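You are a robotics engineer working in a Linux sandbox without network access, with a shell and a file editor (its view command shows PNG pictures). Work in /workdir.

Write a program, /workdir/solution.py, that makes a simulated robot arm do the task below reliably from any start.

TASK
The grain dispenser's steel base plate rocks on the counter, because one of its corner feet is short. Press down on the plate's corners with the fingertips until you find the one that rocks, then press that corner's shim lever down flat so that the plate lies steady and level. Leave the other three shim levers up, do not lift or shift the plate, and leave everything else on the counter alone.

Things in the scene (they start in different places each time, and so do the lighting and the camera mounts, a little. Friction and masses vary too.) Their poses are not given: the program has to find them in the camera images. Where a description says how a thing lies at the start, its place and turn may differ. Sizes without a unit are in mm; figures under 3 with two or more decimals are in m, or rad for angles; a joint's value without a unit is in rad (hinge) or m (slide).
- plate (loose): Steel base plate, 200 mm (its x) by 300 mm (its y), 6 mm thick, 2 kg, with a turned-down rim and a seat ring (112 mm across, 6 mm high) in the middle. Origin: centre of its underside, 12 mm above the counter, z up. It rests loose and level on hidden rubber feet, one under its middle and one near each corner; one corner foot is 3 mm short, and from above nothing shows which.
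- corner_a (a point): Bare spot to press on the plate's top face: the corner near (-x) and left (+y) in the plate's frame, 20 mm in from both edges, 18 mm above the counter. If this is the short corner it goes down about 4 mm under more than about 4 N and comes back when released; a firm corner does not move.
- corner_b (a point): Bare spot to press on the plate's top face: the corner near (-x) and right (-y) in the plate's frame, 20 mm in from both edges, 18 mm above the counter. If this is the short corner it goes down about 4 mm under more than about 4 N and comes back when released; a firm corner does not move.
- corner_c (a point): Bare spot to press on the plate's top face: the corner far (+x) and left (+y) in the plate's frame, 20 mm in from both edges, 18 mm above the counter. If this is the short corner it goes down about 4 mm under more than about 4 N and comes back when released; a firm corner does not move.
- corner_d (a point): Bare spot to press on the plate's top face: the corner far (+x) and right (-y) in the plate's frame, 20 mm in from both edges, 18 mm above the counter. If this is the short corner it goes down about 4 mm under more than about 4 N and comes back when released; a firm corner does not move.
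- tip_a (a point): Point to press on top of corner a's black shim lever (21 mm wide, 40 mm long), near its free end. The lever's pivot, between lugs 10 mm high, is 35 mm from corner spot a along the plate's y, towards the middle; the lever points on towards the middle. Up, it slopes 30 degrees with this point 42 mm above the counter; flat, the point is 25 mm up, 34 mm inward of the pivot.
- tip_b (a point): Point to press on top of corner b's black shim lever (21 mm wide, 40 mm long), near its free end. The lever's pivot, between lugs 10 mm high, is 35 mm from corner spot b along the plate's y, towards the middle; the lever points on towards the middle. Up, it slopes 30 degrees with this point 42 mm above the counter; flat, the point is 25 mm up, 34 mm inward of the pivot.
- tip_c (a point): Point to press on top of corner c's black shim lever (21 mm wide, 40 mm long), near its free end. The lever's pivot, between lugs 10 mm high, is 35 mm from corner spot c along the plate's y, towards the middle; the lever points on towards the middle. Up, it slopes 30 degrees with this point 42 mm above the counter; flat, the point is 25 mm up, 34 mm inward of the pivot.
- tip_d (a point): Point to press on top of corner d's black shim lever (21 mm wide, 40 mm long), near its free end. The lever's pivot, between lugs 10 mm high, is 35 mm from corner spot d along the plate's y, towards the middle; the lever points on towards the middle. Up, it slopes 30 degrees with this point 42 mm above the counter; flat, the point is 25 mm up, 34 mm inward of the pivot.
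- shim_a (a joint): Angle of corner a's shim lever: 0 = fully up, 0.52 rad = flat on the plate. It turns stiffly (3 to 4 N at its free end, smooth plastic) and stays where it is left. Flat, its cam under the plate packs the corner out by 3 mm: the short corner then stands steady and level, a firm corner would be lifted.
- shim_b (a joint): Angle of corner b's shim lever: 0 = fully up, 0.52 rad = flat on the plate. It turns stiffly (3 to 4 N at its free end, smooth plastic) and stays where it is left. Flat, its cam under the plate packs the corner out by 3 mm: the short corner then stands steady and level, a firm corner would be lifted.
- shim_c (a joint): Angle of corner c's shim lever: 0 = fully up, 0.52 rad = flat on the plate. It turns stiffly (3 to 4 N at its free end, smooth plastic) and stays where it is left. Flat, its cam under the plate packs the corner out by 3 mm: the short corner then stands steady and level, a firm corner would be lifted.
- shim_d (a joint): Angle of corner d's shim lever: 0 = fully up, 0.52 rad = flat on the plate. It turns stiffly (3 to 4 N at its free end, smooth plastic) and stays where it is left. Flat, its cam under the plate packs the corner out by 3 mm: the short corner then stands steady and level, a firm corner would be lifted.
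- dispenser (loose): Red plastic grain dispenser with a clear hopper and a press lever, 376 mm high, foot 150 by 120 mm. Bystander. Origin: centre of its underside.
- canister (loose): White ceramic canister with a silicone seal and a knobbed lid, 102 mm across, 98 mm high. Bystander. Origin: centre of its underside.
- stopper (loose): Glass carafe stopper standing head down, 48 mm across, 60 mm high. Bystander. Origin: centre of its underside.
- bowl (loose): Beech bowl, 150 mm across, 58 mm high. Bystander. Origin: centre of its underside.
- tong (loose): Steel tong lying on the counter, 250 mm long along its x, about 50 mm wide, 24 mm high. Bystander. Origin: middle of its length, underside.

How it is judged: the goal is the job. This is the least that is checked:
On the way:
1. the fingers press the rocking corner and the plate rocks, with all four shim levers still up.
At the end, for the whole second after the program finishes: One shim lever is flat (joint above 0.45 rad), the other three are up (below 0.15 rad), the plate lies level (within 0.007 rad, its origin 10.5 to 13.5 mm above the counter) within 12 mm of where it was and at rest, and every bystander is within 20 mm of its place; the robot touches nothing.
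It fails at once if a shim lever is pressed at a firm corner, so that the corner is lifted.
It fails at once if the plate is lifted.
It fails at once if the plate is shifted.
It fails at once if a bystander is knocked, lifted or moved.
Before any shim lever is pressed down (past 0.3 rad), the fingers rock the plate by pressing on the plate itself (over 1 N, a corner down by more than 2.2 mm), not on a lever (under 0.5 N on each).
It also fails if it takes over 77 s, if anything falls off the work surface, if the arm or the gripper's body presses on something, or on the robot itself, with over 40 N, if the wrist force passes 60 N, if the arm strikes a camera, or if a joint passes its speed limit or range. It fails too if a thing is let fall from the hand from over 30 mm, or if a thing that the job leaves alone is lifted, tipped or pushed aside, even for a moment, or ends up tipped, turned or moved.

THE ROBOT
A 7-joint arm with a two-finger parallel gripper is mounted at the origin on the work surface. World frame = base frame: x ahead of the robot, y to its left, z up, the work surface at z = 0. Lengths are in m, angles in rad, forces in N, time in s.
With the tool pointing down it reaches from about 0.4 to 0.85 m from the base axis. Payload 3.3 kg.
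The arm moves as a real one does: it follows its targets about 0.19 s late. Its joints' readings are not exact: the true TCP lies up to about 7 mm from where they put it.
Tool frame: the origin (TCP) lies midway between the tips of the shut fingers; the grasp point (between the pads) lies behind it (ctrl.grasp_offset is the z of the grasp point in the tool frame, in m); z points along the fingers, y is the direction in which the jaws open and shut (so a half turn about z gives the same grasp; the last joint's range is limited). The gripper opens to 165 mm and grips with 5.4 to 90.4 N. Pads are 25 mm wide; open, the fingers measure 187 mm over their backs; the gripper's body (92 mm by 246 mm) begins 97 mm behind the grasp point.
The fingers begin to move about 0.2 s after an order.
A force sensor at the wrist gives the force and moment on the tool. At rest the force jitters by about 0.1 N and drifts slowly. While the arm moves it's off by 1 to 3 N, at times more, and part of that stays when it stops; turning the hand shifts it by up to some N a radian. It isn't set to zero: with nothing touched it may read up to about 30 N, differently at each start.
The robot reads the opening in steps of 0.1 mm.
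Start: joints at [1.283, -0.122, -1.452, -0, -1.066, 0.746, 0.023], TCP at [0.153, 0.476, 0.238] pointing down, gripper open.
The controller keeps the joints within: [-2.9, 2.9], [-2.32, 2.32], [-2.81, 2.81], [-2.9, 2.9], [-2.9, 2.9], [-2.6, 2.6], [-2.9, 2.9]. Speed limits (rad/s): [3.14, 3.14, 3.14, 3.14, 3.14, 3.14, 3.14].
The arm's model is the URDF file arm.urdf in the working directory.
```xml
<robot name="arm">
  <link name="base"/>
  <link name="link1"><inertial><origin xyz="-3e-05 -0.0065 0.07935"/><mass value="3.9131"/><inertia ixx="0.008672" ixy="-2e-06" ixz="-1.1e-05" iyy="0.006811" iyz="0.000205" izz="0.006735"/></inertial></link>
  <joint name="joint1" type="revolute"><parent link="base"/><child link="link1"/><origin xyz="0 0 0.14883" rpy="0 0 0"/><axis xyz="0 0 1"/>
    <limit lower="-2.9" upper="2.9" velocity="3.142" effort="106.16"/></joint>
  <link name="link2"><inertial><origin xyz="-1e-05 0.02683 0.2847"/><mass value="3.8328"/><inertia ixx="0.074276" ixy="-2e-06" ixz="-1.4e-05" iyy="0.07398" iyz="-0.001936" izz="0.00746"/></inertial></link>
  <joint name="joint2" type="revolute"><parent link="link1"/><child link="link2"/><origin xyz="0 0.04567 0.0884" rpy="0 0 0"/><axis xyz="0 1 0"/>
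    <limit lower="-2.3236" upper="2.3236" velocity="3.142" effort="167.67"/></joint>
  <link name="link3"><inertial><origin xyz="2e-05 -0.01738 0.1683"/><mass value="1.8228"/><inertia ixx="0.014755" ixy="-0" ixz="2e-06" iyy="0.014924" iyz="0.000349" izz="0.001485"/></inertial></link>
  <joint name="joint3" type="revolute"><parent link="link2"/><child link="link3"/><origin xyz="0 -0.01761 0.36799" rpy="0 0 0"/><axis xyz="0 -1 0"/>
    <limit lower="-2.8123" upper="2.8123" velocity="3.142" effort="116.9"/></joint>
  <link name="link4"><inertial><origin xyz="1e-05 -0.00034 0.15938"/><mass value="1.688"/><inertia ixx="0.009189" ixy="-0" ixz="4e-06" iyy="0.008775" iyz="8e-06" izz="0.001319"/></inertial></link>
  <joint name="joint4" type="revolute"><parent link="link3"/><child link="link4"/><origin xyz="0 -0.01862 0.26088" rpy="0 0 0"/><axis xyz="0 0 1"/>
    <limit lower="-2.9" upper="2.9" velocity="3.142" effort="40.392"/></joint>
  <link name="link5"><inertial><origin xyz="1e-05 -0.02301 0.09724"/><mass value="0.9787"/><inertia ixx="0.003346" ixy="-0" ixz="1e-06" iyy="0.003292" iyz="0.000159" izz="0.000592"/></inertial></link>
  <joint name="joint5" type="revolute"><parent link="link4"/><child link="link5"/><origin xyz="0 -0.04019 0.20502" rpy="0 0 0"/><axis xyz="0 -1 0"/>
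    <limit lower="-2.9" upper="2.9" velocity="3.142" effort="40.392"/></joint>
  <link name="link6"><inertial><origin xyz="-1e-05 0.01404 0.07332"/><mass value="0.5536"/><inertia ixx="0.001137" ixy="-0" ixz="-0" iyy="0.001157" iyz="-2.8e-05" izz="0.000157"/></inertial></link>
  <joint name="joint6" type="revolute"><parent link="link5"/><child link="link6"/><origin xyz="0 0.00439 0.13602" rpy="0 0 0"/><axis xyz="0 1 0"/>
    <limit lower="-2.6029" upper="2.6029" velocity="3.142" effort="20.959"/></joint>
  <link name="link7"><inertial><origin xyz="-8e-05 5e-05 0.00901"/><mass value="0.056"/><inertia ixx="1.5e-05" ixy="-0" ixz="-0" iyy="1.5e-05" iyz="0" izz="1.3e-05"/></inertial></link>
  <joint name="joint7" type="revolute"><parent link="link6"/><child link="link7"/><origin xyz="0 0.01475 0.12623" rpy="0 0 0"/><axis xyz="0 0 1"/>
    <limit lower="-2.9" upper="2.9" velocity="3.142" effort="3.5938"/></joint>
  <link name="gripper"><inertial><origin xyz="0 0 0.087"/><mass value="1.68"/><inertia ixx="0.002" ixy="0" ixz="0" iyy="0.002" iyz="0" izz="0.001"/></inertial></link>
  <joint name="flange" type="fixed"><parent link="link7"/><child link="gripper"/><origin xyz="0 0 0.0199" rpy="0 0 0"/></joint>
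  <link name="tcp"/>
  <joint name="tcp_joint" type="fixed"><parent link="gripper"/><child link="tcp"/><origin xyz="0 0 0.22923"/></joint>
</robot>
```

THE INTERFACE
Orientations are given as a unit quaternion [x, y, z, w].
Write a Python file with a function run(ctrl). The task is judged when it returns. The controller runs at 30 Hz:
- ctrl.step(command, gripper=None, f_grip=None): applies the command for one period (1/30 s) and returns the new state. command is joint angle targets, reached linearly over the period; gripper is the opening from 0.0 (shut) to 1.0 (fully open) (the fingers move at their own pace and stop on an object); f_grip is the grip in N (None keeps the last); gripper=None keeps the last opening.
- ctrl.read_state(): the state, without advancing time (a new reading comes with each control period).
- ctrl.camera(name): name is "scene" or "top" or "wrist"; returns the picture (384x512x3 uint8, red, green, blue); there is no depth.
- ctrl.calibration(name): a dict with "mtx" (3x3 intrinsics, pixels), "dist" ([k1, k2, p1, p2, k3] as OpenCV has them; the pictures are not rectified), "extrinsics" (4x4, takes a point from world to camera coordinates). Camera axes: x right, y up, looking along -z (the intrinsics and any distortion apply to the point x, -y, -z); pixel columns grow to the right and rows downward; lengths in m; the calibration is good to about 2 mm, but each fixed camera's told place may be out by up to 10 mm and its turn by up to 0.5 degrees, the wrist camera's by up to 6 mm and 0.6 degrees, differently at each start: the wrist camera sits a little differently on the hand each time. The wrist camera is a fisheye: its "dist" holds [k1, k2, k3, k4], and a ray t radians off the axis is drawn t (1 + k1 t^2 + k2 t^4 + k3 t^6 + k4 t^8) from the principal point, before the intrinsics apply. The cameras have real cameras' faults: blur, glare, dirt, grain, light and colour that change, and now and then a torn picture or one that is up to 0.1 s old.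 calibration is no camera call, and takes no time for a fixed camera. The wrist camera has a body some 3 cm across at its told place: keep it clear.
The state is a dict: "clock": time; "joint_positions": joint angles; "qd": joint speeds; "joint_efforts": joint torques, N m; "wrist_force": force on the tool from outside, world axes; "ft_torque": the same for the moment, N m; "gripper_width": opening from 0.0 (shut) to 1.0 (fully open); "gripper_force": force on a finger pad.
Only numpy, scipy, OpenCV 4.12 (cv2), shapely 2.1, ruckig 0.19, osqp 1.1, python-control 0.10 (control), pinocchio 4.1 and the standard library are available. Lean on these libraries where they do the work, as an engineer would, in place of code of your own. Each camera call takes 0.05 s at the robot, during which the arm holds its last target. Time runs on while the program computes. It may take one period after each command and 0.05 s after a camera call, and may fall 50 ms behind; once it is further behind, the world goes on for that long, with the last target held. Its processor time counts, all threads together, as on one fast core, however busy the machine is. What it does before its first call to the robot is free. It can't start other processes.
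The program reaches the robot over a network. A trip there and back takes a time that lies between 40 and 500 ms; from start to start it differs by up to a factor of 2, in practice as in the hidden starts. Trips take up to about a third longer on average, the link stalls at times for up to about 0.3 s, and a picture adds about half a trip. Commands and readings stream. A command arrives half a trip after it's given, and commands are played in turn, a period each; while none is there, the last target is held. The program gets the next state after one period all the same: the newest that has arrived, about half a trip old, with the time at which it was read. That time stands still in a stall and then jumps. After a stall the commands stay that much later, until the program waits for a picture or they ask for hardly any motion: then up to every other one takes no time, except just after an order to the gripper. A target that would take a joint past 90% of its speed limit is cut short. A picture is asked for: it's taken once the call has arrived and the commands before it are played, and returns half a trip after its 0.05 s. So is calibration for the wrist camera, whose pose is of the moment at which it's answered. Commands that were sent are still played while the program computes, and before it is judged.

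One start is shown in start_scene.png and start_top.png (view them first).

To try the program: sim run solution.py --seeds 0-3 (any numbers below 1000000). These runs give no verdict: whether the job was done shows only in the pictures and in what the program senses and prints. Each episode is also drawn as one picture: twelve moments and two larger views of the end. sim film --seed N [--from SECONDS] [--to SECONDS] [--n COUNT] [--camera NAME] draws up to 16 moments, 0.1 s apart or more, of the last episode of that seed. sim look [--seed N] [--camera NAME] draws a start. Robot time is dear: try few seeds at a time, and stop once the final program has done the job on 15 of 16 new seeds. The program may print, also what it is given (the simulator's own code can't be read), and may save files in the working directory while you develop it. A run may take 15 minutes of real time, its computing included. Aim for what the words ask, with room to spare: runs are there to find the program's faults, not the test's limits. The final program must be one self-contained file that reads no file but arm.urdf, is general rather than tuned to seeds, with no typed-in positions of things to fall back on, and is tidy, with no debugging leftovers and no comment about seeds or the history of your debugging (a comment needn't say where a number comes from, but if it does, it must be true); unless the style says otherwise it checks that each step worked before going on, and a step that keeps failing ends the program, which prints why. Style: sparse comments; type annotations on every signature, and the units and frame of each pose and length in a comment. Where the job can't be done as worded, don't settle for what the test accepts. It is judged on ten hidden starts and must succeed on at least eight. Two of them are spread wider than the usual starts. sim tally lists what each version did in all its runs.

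View /workdir/start_scene.png

View /workdir/start_top.png

```bash
cd /workdir; ls -la; cat arm.urdf | head -80; sim --help; sim run --help; sim look --help; sim film --help; nproc; python3 -V
```

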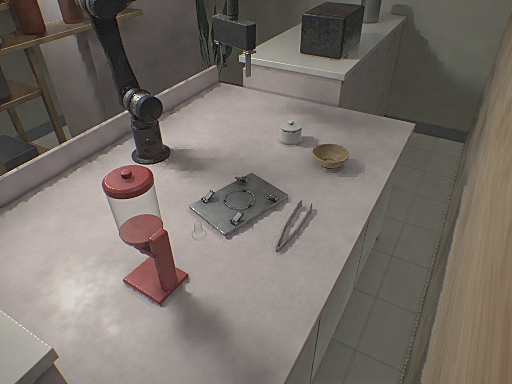

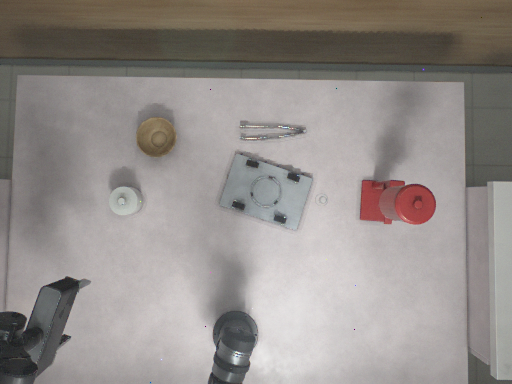

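```text
total 556
drwxr-xr-x  3 agent agent   4096 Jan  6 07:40 .
drwxr-xr-x 23 root  root    4096 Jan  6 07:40 ..
-rw-r--r--  1 agent agent   3474 Jan  1  1970 arm.urdf
drwxr-xr-x  2 agent agent   4096 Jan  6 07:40 pics
-rw-r--r--  1 agent agent 281623 Jan  1  1970 start_scene.png
-rw-r--r--  1 agent agent 268725 Jan  1  1970 start_top.png
<robot name="arm">
  <link name="base"/>
  <link name="link1"><inertial><origin xyz="-3e-05 -0.0065 0.07935"/><mass value="3.9131"/><inertia ixx="0.008672" ixy="-2e-06" ixz="-1.1e-05" iyy="0.006811" iyz="0.000205" izz="0.006735"/></inertial></link>
  <joint name="joint1" type="revolute"><parent link="base"/><child link="link1"/><origin xyz="0 0 0.14883" rpy="0 0 0"/><axis xyz="0 0 1"/>
    <limit lower="-2.9" upper="2.9" velocity="3.142" effort="106.16"/></joint>
  <link name="link2"><inertial><origin xyz="-1e-05 0.02683 0.2847"/><mass value="3.8328"/><inertia ixx="0.074276" ixy="-2e-06" ixz="-1.4e-05" iyy="0.07398" iyz="-0.001936" izz="0.00746"/></inertial></link>
  <joint name="joint2" type="revolute"><parent link="link1"/><child link="link2"/><origin xyz="0 0.04567 0.0884" rpy="0 0 0"/><axis xyz="0 1 0"/>
    <limit lower="-2.3236" upper="2.3236" velocity="3.142" effort="167.67"/></joint>
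  <link name="link3"><inertial><origin xyz="2e-05 -0.01738 0.1683"/><mass value="1.8228"/><inertia ixx="0.014755" ixy="-0" ixz="2e-06" iyy="0.014924" iyz="0.000349" izz="0.001485"/></inertial></link>
  <joint name="joint3" type="revolute"><parent link="link2"/><child link="link3"/><origin xyz="0 -0.01761 0.36799" rpy="0 0 0"/><axis xyz="0 -1 0"/>
    <limit lower="-2.8123" upper="2.8123" velocity="3.142" effort="116.9"/></joint>
  <link name="link4"><inertial><origin xyz="1e-05 -0.00034 0.15938"/><mass value="1.688"/><inertia ixx="0.009189" ixy="-0" ixz="4e-06" iyy="0.008775" iyz="8e-06" izz="0.001319"/></inertial></link>
  <joint name="joint4" type="revolute"><parent link="link3"/><child link="link4"/><origin xyz="0 -0.01862 0.26088" rpy="0 0 0"/><axis xyz="0 0 1"/>
    <limit lower="-2.9" upper="2.9" velocity="3.142" effort="40.392"/></joint>
  <link name="link5"><inertial><origin xyz="1e-05 -0.02301 0.09724"/><mass value="0.9787"/><inertia ixx="0.003346" ixy="-0" ixz="1e-06" iyy="0.003292" iyz="0.000159" izz="0.000592"/></inertial></link>
  <joint name="joint5" type="revolute"><parent link="link4"/><child link="link5"/><origin xyz="0 -0.04019 0.20502" rpy="0 0 0"/><axis xyz="0 -1 0"/>
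    <limit lower="-2.9" upper="2.9" velocity="3.142" effort="40.392"/></joint>
  <link name="link6"><inertial><origin xyz="-1e-05 0.01404 0.07332"/><mass value="0.5536"/><inertia ixx="0.001137" ixy="-0" ixz="-0" iyy="0.001157" iyz="-2.8e-05" izz="0.000157"/></inertial></link>
  <joint name="joint6" type="revolute"><parent link="link5"/><child link="link6"/><origin xyz="0 0.00439 0.13602" rpy="0 0 0"/><axis xyz="0 1 0"/>
    <limit lower="-2.6029" upper="2.6029" velocity="3.142" effort="20.959"/></joint>
  <link name="link7"><inertial><origin xyz="-8e-05 5e-05 0.00901"/><mass value="0.056"/><inertia ixx="1.5e-05" ixy="-0" ixz="-0" iyy="1.5e-05" iyz="0" izz="1.3e-05"/></inertial></link>
  <joint name="joint7" type="revolute"><parent link="link6"/><child link="link7"/><origin xyz="0 0.01475 0.12623" rpy="0 0 0"/><axis xyz="0 0 1"/>
    <limit lower="-2.9" upper="2.9" velocity="3.142" effort="3.5938"/></joint>
  <link name="gripper"><inertial><origin xyz="0 0 0.087"/><mass value="1.68"/><inertia ixx="0.002" ixy="0" ixz="0" iyy="0.002" iyz="0" izz="0.001"/></inertial></link>
  <joint name="flange" type="fixed"><parent link="link7"/><child link="gripper"/><origin xyz="0 0 0.0199" rpy="0 0 0"/></joint>
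  <link name="tcp"/>
  <joint name="tcp_joint" type="fixed"><parent link="gripper"/><child link="tcp"/><origin xyz="0 0 0.22923"/></joint>
</robot>usage: sim [-h] {run,look,film,tally} ...

positional arguments:
  {run,look,film,tally}

options:
  -h, --help            show this help message and exit
usage: sim run [-h] [--seeds SEEDS] [--film] program

positional arguments:
  program

options:
  -h, --help     show this help message and exit
  --seeds SEEDS
  --film
usage: sim look [-h] [--seed SEED] [--camera CAMERA]

options:
  -h, --help       show this help message and exit
  --seed SEED
  --camera CAMERA
usage: sim film [-h] [--seed SEED] [--from START] [--to STOP] [--n N]
                [--camera CAMERA]

options:
  -h, --help       show this help message and exit
  --seed SEED
  --from START
  --to STOP
  --n N
  --camera CAMERA
4
Python 3.13.15
```

```bash
cd /workdir; for s in 0 1 2 3 4 5 6 7; do sim look --seed $s --camera top; done; sim look --seed 0 --camera wrist; sim look --seed 0; ls -la pics; sim tally
```

```text
picture: /workdir/pics/look_1.png
picture: /workdir/pics/look_2.png
picture: /workdir/pics/look_3.png
picture: /workdir/pics/look_4.png
picture: /workdir/pics/look_5.png
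picture: /workdir/pics/look_6.png
picture: /workdir/pics/look_7.png
picture: /workdir/pics/look_8.png
picture: /workdir/pics/look_9.png
picture: /workdir/pics/look_10.png
total 2632
drwxr-xr-x 2 agent agent   4096 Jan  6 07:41 .
drwxr-xr-x 3 agent agent   4096 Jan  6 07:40 ..
-rw-r--r-- 1 agent agent 222676 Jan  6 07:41 look_1.png
-rw-r--r-- 1 agent agent 395986 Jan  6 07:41 look_10.png
-rw-r--r-- 1 agent agent 227390 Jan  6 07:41 look_2.png
-rw-r--r-- 1 agent agent 316208 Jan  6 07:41 look_3.png
-rw-r--r-- 1 agent agent 258189 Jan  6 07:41 look_4.png
-rw-r--r-- 1 agent agent 226017 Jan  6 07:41 look_5.png
-rw-r--r-- 1 agent agent 224352 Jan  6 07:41 look_6.png
-rw-r--r-- 1 agent agent 332895 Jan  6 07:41 look_7.png
-rw-r--r-- 1 agent agent 221954 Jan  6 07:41 look_8.png
-rw-r--r-- 1 agent agent 236270 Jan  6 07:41 look_9.png
no runs yet
```

```bash
cd /workdir; python3 -c "
import cv2,numpy as np
ims=[cv2.imread(f'pics/look_{i}.png') for i in range(1,11)]
print([i.shape for i in ims])
ims=[cv2.resize(i,(512,384)) for i in ims]
ims+= [ims[0]*0]*2
cv2.imwrite('m.png',np.vstack([np.hstack(ims[i*3:i*3+3]) for i in range(4)]))"
```

View /workdir/m.png

```text
[(384, 512, 3), (384, 512, 3), (384, 512, 3), (384, 512, 3), (384, 512, 3), (384, 512, 3), (384, 512, 3), (384, 512, 3), (384, 512, 3), (384, 512, 3)]
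```

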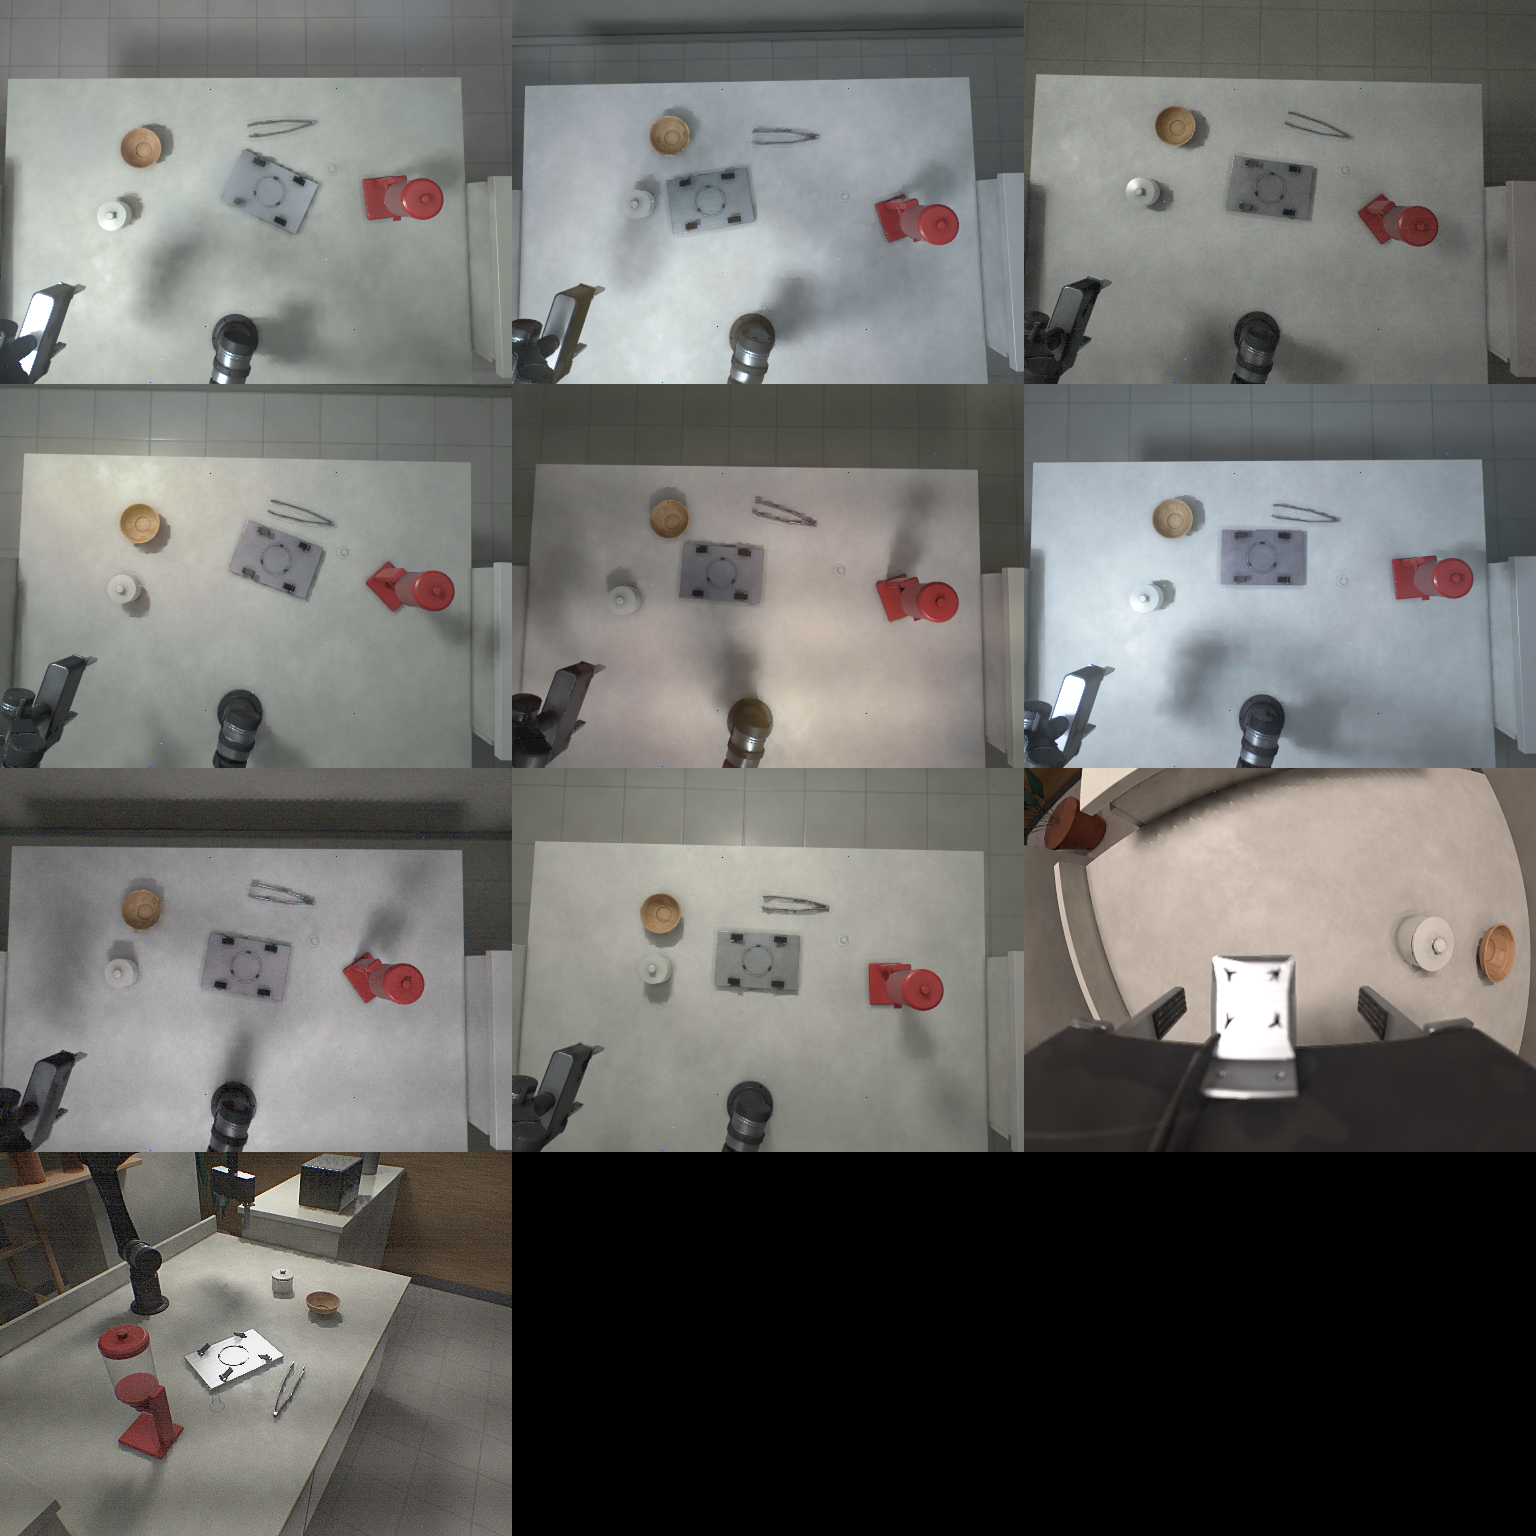

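```bash
cd /workdir; mkdir -p dev; cat > dev/ex1.py <<'E'
import numpy as np, pinocchio as pin, cv2, pickle, time, os
from scipy.spatial.transform import Rotation as Rot
m=pin.buildModelFromUrdf('arm.urdf'); d=m.createData(); fid=m.getFrameId('tcp')
def fk(q):
    pin.framesForwardKinematics(m,d,np.array(q)); return d.oMf[fid].homogeneous.copy()
def ik(p,yaw,q):
    R=Rot.from_euler('z',yaw).as_matrix()@np.diag([-1,1,-1.]); q=np.array(q)
    for i in range(100):
        T=fk(q); e=np.r_[p-T[:3,3],pin.log3(R@T[:3,:3].T)]
        J=pin.computeFrameJacobian(m,d,q,fid,pin.LOCAL_WORLD_ALIGNED)
        q=q+0.5*J.T@np.linalg.solve(J@J.T+1e-4*np.eye(6),e)
    return q
def run(ctrl):
    s=ctrl.read_state(); print(s, ctrl.grasp_offset, dir(ctrl)); q=np.array(s['joint_positions']); print(fk(q))
    out=[]
    def shot(n):
        t=ctrl.read_state()['clock']
        im=ctrl.camera(n); c=ctrl.calibration(n); s=ctrl.step(q); out.append((n,im,c,s)); print(n,t,s['clock'])
    def go(q1,T):
        nonlocal q
        N=int(T*30)
        for i in range(1,N+1):
            u=i/N; ctrl.step(q+(q1-q)*(10*u**3-15*u**4+6*u**5),0.0)
        q=q1
        for i in range(15): ctrl.step(q)
    shot('top'); shot('scene'); shot('wrist')
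    q1=q.copy(); q1[0]=0
    go(ik(np.array([.45,-0.05,.22]),0,q1),2.5); shot('wrist'); print(q)
    go(ik(np.array([.5,-0.05,.14]),np.pi/2,q),2); shot('wrist'); print(q)
    go(ik(np.array([.5,-0.05,.14]),0,q),2); shot('wrist'); shot('scene')
    for o in out: print(o[0],o[2]); 
    print(np.linalg.inv(fk(q))@np.linalg.inv(out[-2][2]['extrinsics']))
    pickle.dump(out,open(f'dev/ex1_{len(os.listdir("dev"))}.pkl','wb'))
E
sim run dev/ex1.py --seeds 0; ls dev
```

```text
seed 0: ran (11.28 s)
  peaks (forces smoothed over 0.04 s; joint_speed as a share of its limit): {'wrist_N': 1.53, 'joint_speed': 0.46}
  printed:
    {'clock': 0.0, 'joint_positions': array([ 1.28287602e+00, -1.20146234e-01, -1.45204372e+00,  2.53082002e-05,
           -1.06709128e+00,  7.46277656e-01,  2.32290739e-02]), 'qd': array([-4.61606903e-04, -6.14702249e-04, -1.00218179e-03, -1.05550809e-03,
            4.95856355e-04,  6.23212295e-03,  4.03827225e-05]), 'joint_efforts': array([  1.75874394, -22.33071458,  30.89457632,  -1.59805653,
             2.52947241,   0.03257727,   0.04935394]), 'wrist_force': array([  3.14490575,   5.98494622, -10.02098504]), 'ft_torque': array([ 0.25595853, -0.02839183,  0.06189351]), 'gripper_force': 0.0, 'gripper_width': 0.9996913580246913} -0.0115 ['MotionError', '__class__', '__delattr__', '__dict__', '__dir__', '__doc__', '__eq__', '__format__', '__ge__', '__getattribute__', '__getstate__', '__gt__', '__hash__', '__init__', '__init_subclass__', '__le__', '__lt__', '__module__', '__ne__', '__new__', '__reduce__', '__reduce_ex__', '__repr__', '__setattr__', '__sizeof__', '__str__', '__subclasshook__', '__weakref__', 'calibration', 'camera', 'grasp_offset', 'read_state', 'step']
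    [[-3.06145321e-01 -9.51984193e-01 -1.06675281e-03  1.52861420e-01]
     [-9.51977704e-01  3.06147174e-01 -3.51556085e-03  4.75320250e-01]
     [ 3.67334172e-03 -6.07476159e-05 -9.99993251e-01  2.37249146e-01]
     [ 0.00000000e+00  0.00000000e+00  0.00000000e+00  1.00000000e+00]]
    top 0.0 0.1833
    scene 0.1833 0.4083
    wrist 0.4083 0.725
    wrist 3.725 4.0333
    [-8.50122099e-02 -2.41030463e-01 -1.58318854e+00 -3.76993117e-18
     -1.10844589e+00  6.90988680e-01 -8.50122099e-02]
    wrist 6.525 6.85
    [-7.65618328e-02 -1.10340377e-01 -1.62941326e+00  6.03482264e-19
     -1.01535943e+00  6.07160341e-01 -1.64735816e+00]
    wrist 9.35 9.6667
    scene 9.6667 9.8917
    top {'mtx': array([[391.672,   0.   , 253.028],
           [  0.   , 391.672, 173.652],
           [  0.   ,   0.   ,   1.   ]]), 'dist': array([0., 0., 0., 0., 0.]), 'extrinsics': array([[-1.01992986e-02, -9.99947327e-01,  1.14795493e-03,
            -5.94018753e-02],
           [ 9.97859933e-01, -1.01038430e-02,  6.46023699e-02,
            -5.91995803e-01],
           [-6.45873683e-02,  1.80439709e-03,  9.97910425e-01,
            -1.40735336e+00],
           [ 0.00000000e+00,  0.00000000e+00,  0.00000000e+00,
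             1.00000000e+00]])}
    scene {'mtx': array([[370.96533333,   0.        , 257.036     ],
           [  0.        , 371.09866667, 191.57466667],
           [  0.        ,   0.        ,   1.        ]]), 'dist': array([ 8.700e-03, -5.664e-02, -3.500e-04,  8.000e-05,  3.764e-02]), 'extrinsics': array([[ 8.70150392e-01,  4.92786034e-01,  4.69165546e-04,
            -4.75388800e-01],
           [-3.02156286e-01,  5.32788132e-01,  7.90467194e-01,
             1.54621627e-01],
           [ 3.89281228e-01, -6.87967100e-01,  6.12504200e-01,
            -1.65144429e+00],
           [ 0.00000000e+00,  0.00000000e+00,  0.00000000e+00,
             1.00000000e+00]])}
    wrist {'mtx': array([[239.92  ,   0.    , 257.996 ],
           [  0.    , 239.968 , 200.8664],
           [  0.    ,   0.    ,   1.    ]]), 'dist': array([-2.25e-02,  9.90e-04, -1.69e-03, -3.00e-05]), 'extrinsics': array([[ 9.52245994e-01, -3.05330541e-01,  9.09371414e-04,
            -1.23168301e-02],
           [ 2.97463105e-01,  9.27029499e-01, -2.28324352e-01,
            -4.56471279e-01],
           [ 6.88713840e-02,  2.17691454e-01,  9.73584697e-01,
            -5.65817759e-01],
           [ 0.00000000e+00,  0.00000000e+00,  0.00000000e+00,
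             1.00000000e+00]])}
    wrist {'mtx': array([[239.92  ,   0.    , 257.996 ],
           [  0.    , 239.968 , 200.8664],
           [  0.    ,   0.    ,   1.    ]]), 'dist': array([-2.25e-02,  9.90e-04, -1.69e-03, -3.00e-05]), 'extrinsics': array([[ 7.62229432e-04, -9.99999332e-01,  8.69228644e-04,
            -6.22332794e-02],
           [ 9.74581162e-01,  5.48117994e-04, -2.24034056e-01,
            -4.14057602e-01],
           [ 2.24033429e-01,  1.01789921e-03,  9.74580929e-01,
            -5.36065373e-01],
           [ 0.00000000e+00,  0.00000000e+00,  0.00000000e+00,
             1.00000000e+00]])}
    wrist {'mtx': array([[239.92  ,   0.    , 257.996 ],
           [  0.    , 239.968 , 200.8664],
           [  0.    ,   0.    ,   1.    ]]), 'dist': array([-2.25e-02,  9.90e-04, -1.69e-03, -3.00e-05]), 'extrinsics': array([[ 9.99999292e-01,  9.13138958e-04,  7.63603551e-04,
            -5.11845190e-01],
           [-7.18836193e-04,  9.74576555e-01, -2.24053615e-01,
             5.56102991e-02],
           [-9.48782202e-04,  2.24052907e-01,  9.74576521e-01,
            -3.45650210e-01],
           [ 0.00000000e+00,  0.00000000e+00,  0.00000000e+00,
             1.00000000e+00]])}
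    wrist {'mtx': array([[239.92  ,   0.    , 257.996 ],
           [  0.    , 239.968 , 200.8664],
           [  0.    ,   0.    ,   1.    ]]), 'dist': array([-2.25e-02,  9.90e-04, -1.69e-03, -3.00e-05]), 'extrinsics': array([[ 4.31868007e-04, -9.99999569e-01,  8.21813026e-04,
            -6.20757951e-02],
           [ 9.74566195e-01,  2.36716011e-04, -2.24099699e-01,
            -4.80694304e-01],
           [ 2.24099407e-01,  8.97692685e-04,  9.74565878e-01,
            -4.69303953e-01],
           [ 0.00000000e+00,  0.00000000e+00,  0.00000000e+00,
             1.00000000e+00]])}
    scene {'mtx': array([[370.96533333,   0.        , 257.036     ],
           [  0.        , 371.09866667, 191.57466667],
           [  0.        ,   0.        ,   1.        ]]), 'dist': array([ 8.700e-03, -5.664e-02, -3.500e-04,  8.000e-05,  3.764e-02]), 'extrinsics': array([[ 8.70150392e-01,  4.92786034e-01,  4.69165546e-04,
            -4.75388800e-01],
           [-3.02156286e-01,  5.32788132e-01,  7.90467194e-01,
             1.54621627e-01],
           [ 3.89281228e-01, -6.87967100e-01,  6.12504200e-01,
            -1.65144429e+00],
           [ 0.00000000e+00,  0.00000000e+00,  0.00000000e+00,
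             1.00000000e+00]])}
    [[-4.31868007e-04 -9.74566195e-01 -2.24099407e-01 -7.36659654e-02]
     [-9.99999569e-01  2.36716011e-04  8.97692685e-04 -1.15406896e-02]
     [-8.21813026e-04  2.24099699e-01 -9.74565878e-01 -2.09695184e-01]
     [ 0.00000000e+00  0.00000000e+00  0.00000000e+00  1.00000000e+00]]
seed 0 drawn, picture: /workdir/pics/film_1_0.png
1 run
ex1.py
ex1_1.pkl
```

```bash
cd /workdir; python3 -c "
import cv2,numpy as np,pickle
o=pickle.load(open('dev/ex1_1.pkl','rb'))
ims=[cv2.resize(o[i][1][...,::-1],None,fx=1.75,fy=1.75,interpolation=cv2.INTER_CUBIC) for i in (3,4,5,6)]
cv2.imwrite('m.png',np.vstack([np.hstack(ims[:2]),np.hstack(ims[2:])]))
for x in o: print(x[3]['wrist_force'],x[3]['gripper_width'])"
```

View /workdir/m.png

```text
[ 3.14977191  6.1467623  -9.96116079] 0.9996913580246913
[ 2.87682793  5.78773662 -9.985606  ] 0.9996913580246913
[  3.10099319   5.8366375  -10.0862487 ] 0.9996913580246913
[ 4.52744499  4.44104949 -9.99769499] 0.0029774872912127818
[ 2.46640416  6.10368623 -9.84086973] 0.0029774872912127818
[ 4.46051174  3.87118327 -9.97531476] 0.0029774872912127818
[ 4.57084672  3.80457556 -9.93466965] 0.0029774872912127818
```

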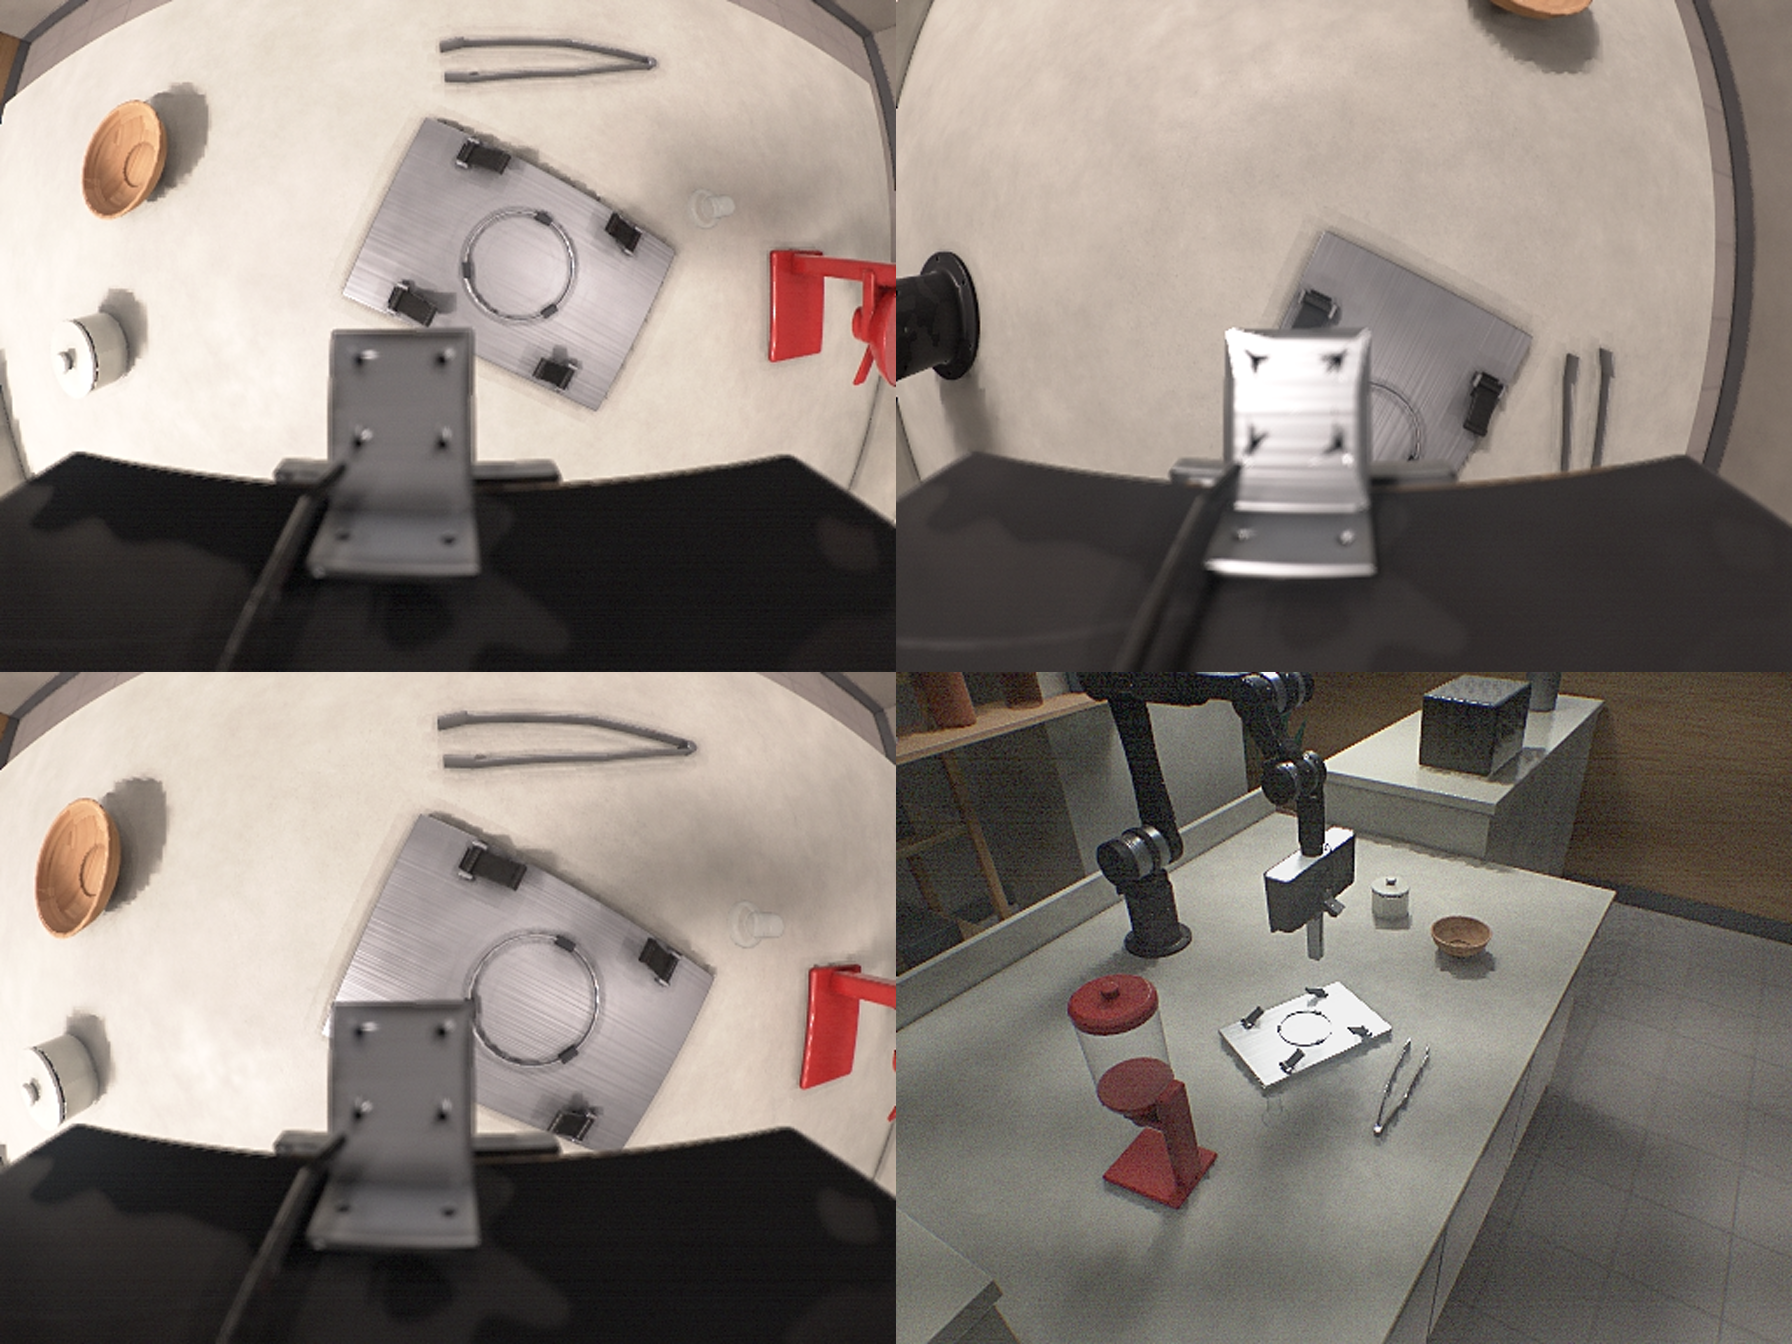

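```bash
cd /workdir; mkdir -p dev/top dev/wr; for s in $(seq 0 47); do f=$(sim look --seed $s --camera top | awk '{print $2}'); mv $f dev/top/$s.png; done; for s in $(seq 0 5); do f=$(sim look --seed $s --camera wrist | awk '{print $2}'); mv $f dev/wr/$s.png; done
python3 -c "
import cv2,numpy as np
ims=[cv2.imread(f'dev/top/{i}.png')[90:270,100:470] for i in range(8,48)]
cv2.imwrite('m.png',np.vstack([np.hstack(ims[i*5:i*5+5]) for i in range(8)]))
ims=[cv2.imread(f'dev/wr/{i}.png') for i in range(6)]
cv2.imwrite('m2.png',np.vstack([np.hstack(ims[i*3:i*3+3]) for i in range(2)]))"
```

View /workdir/m.png

View /workdir/m2.png

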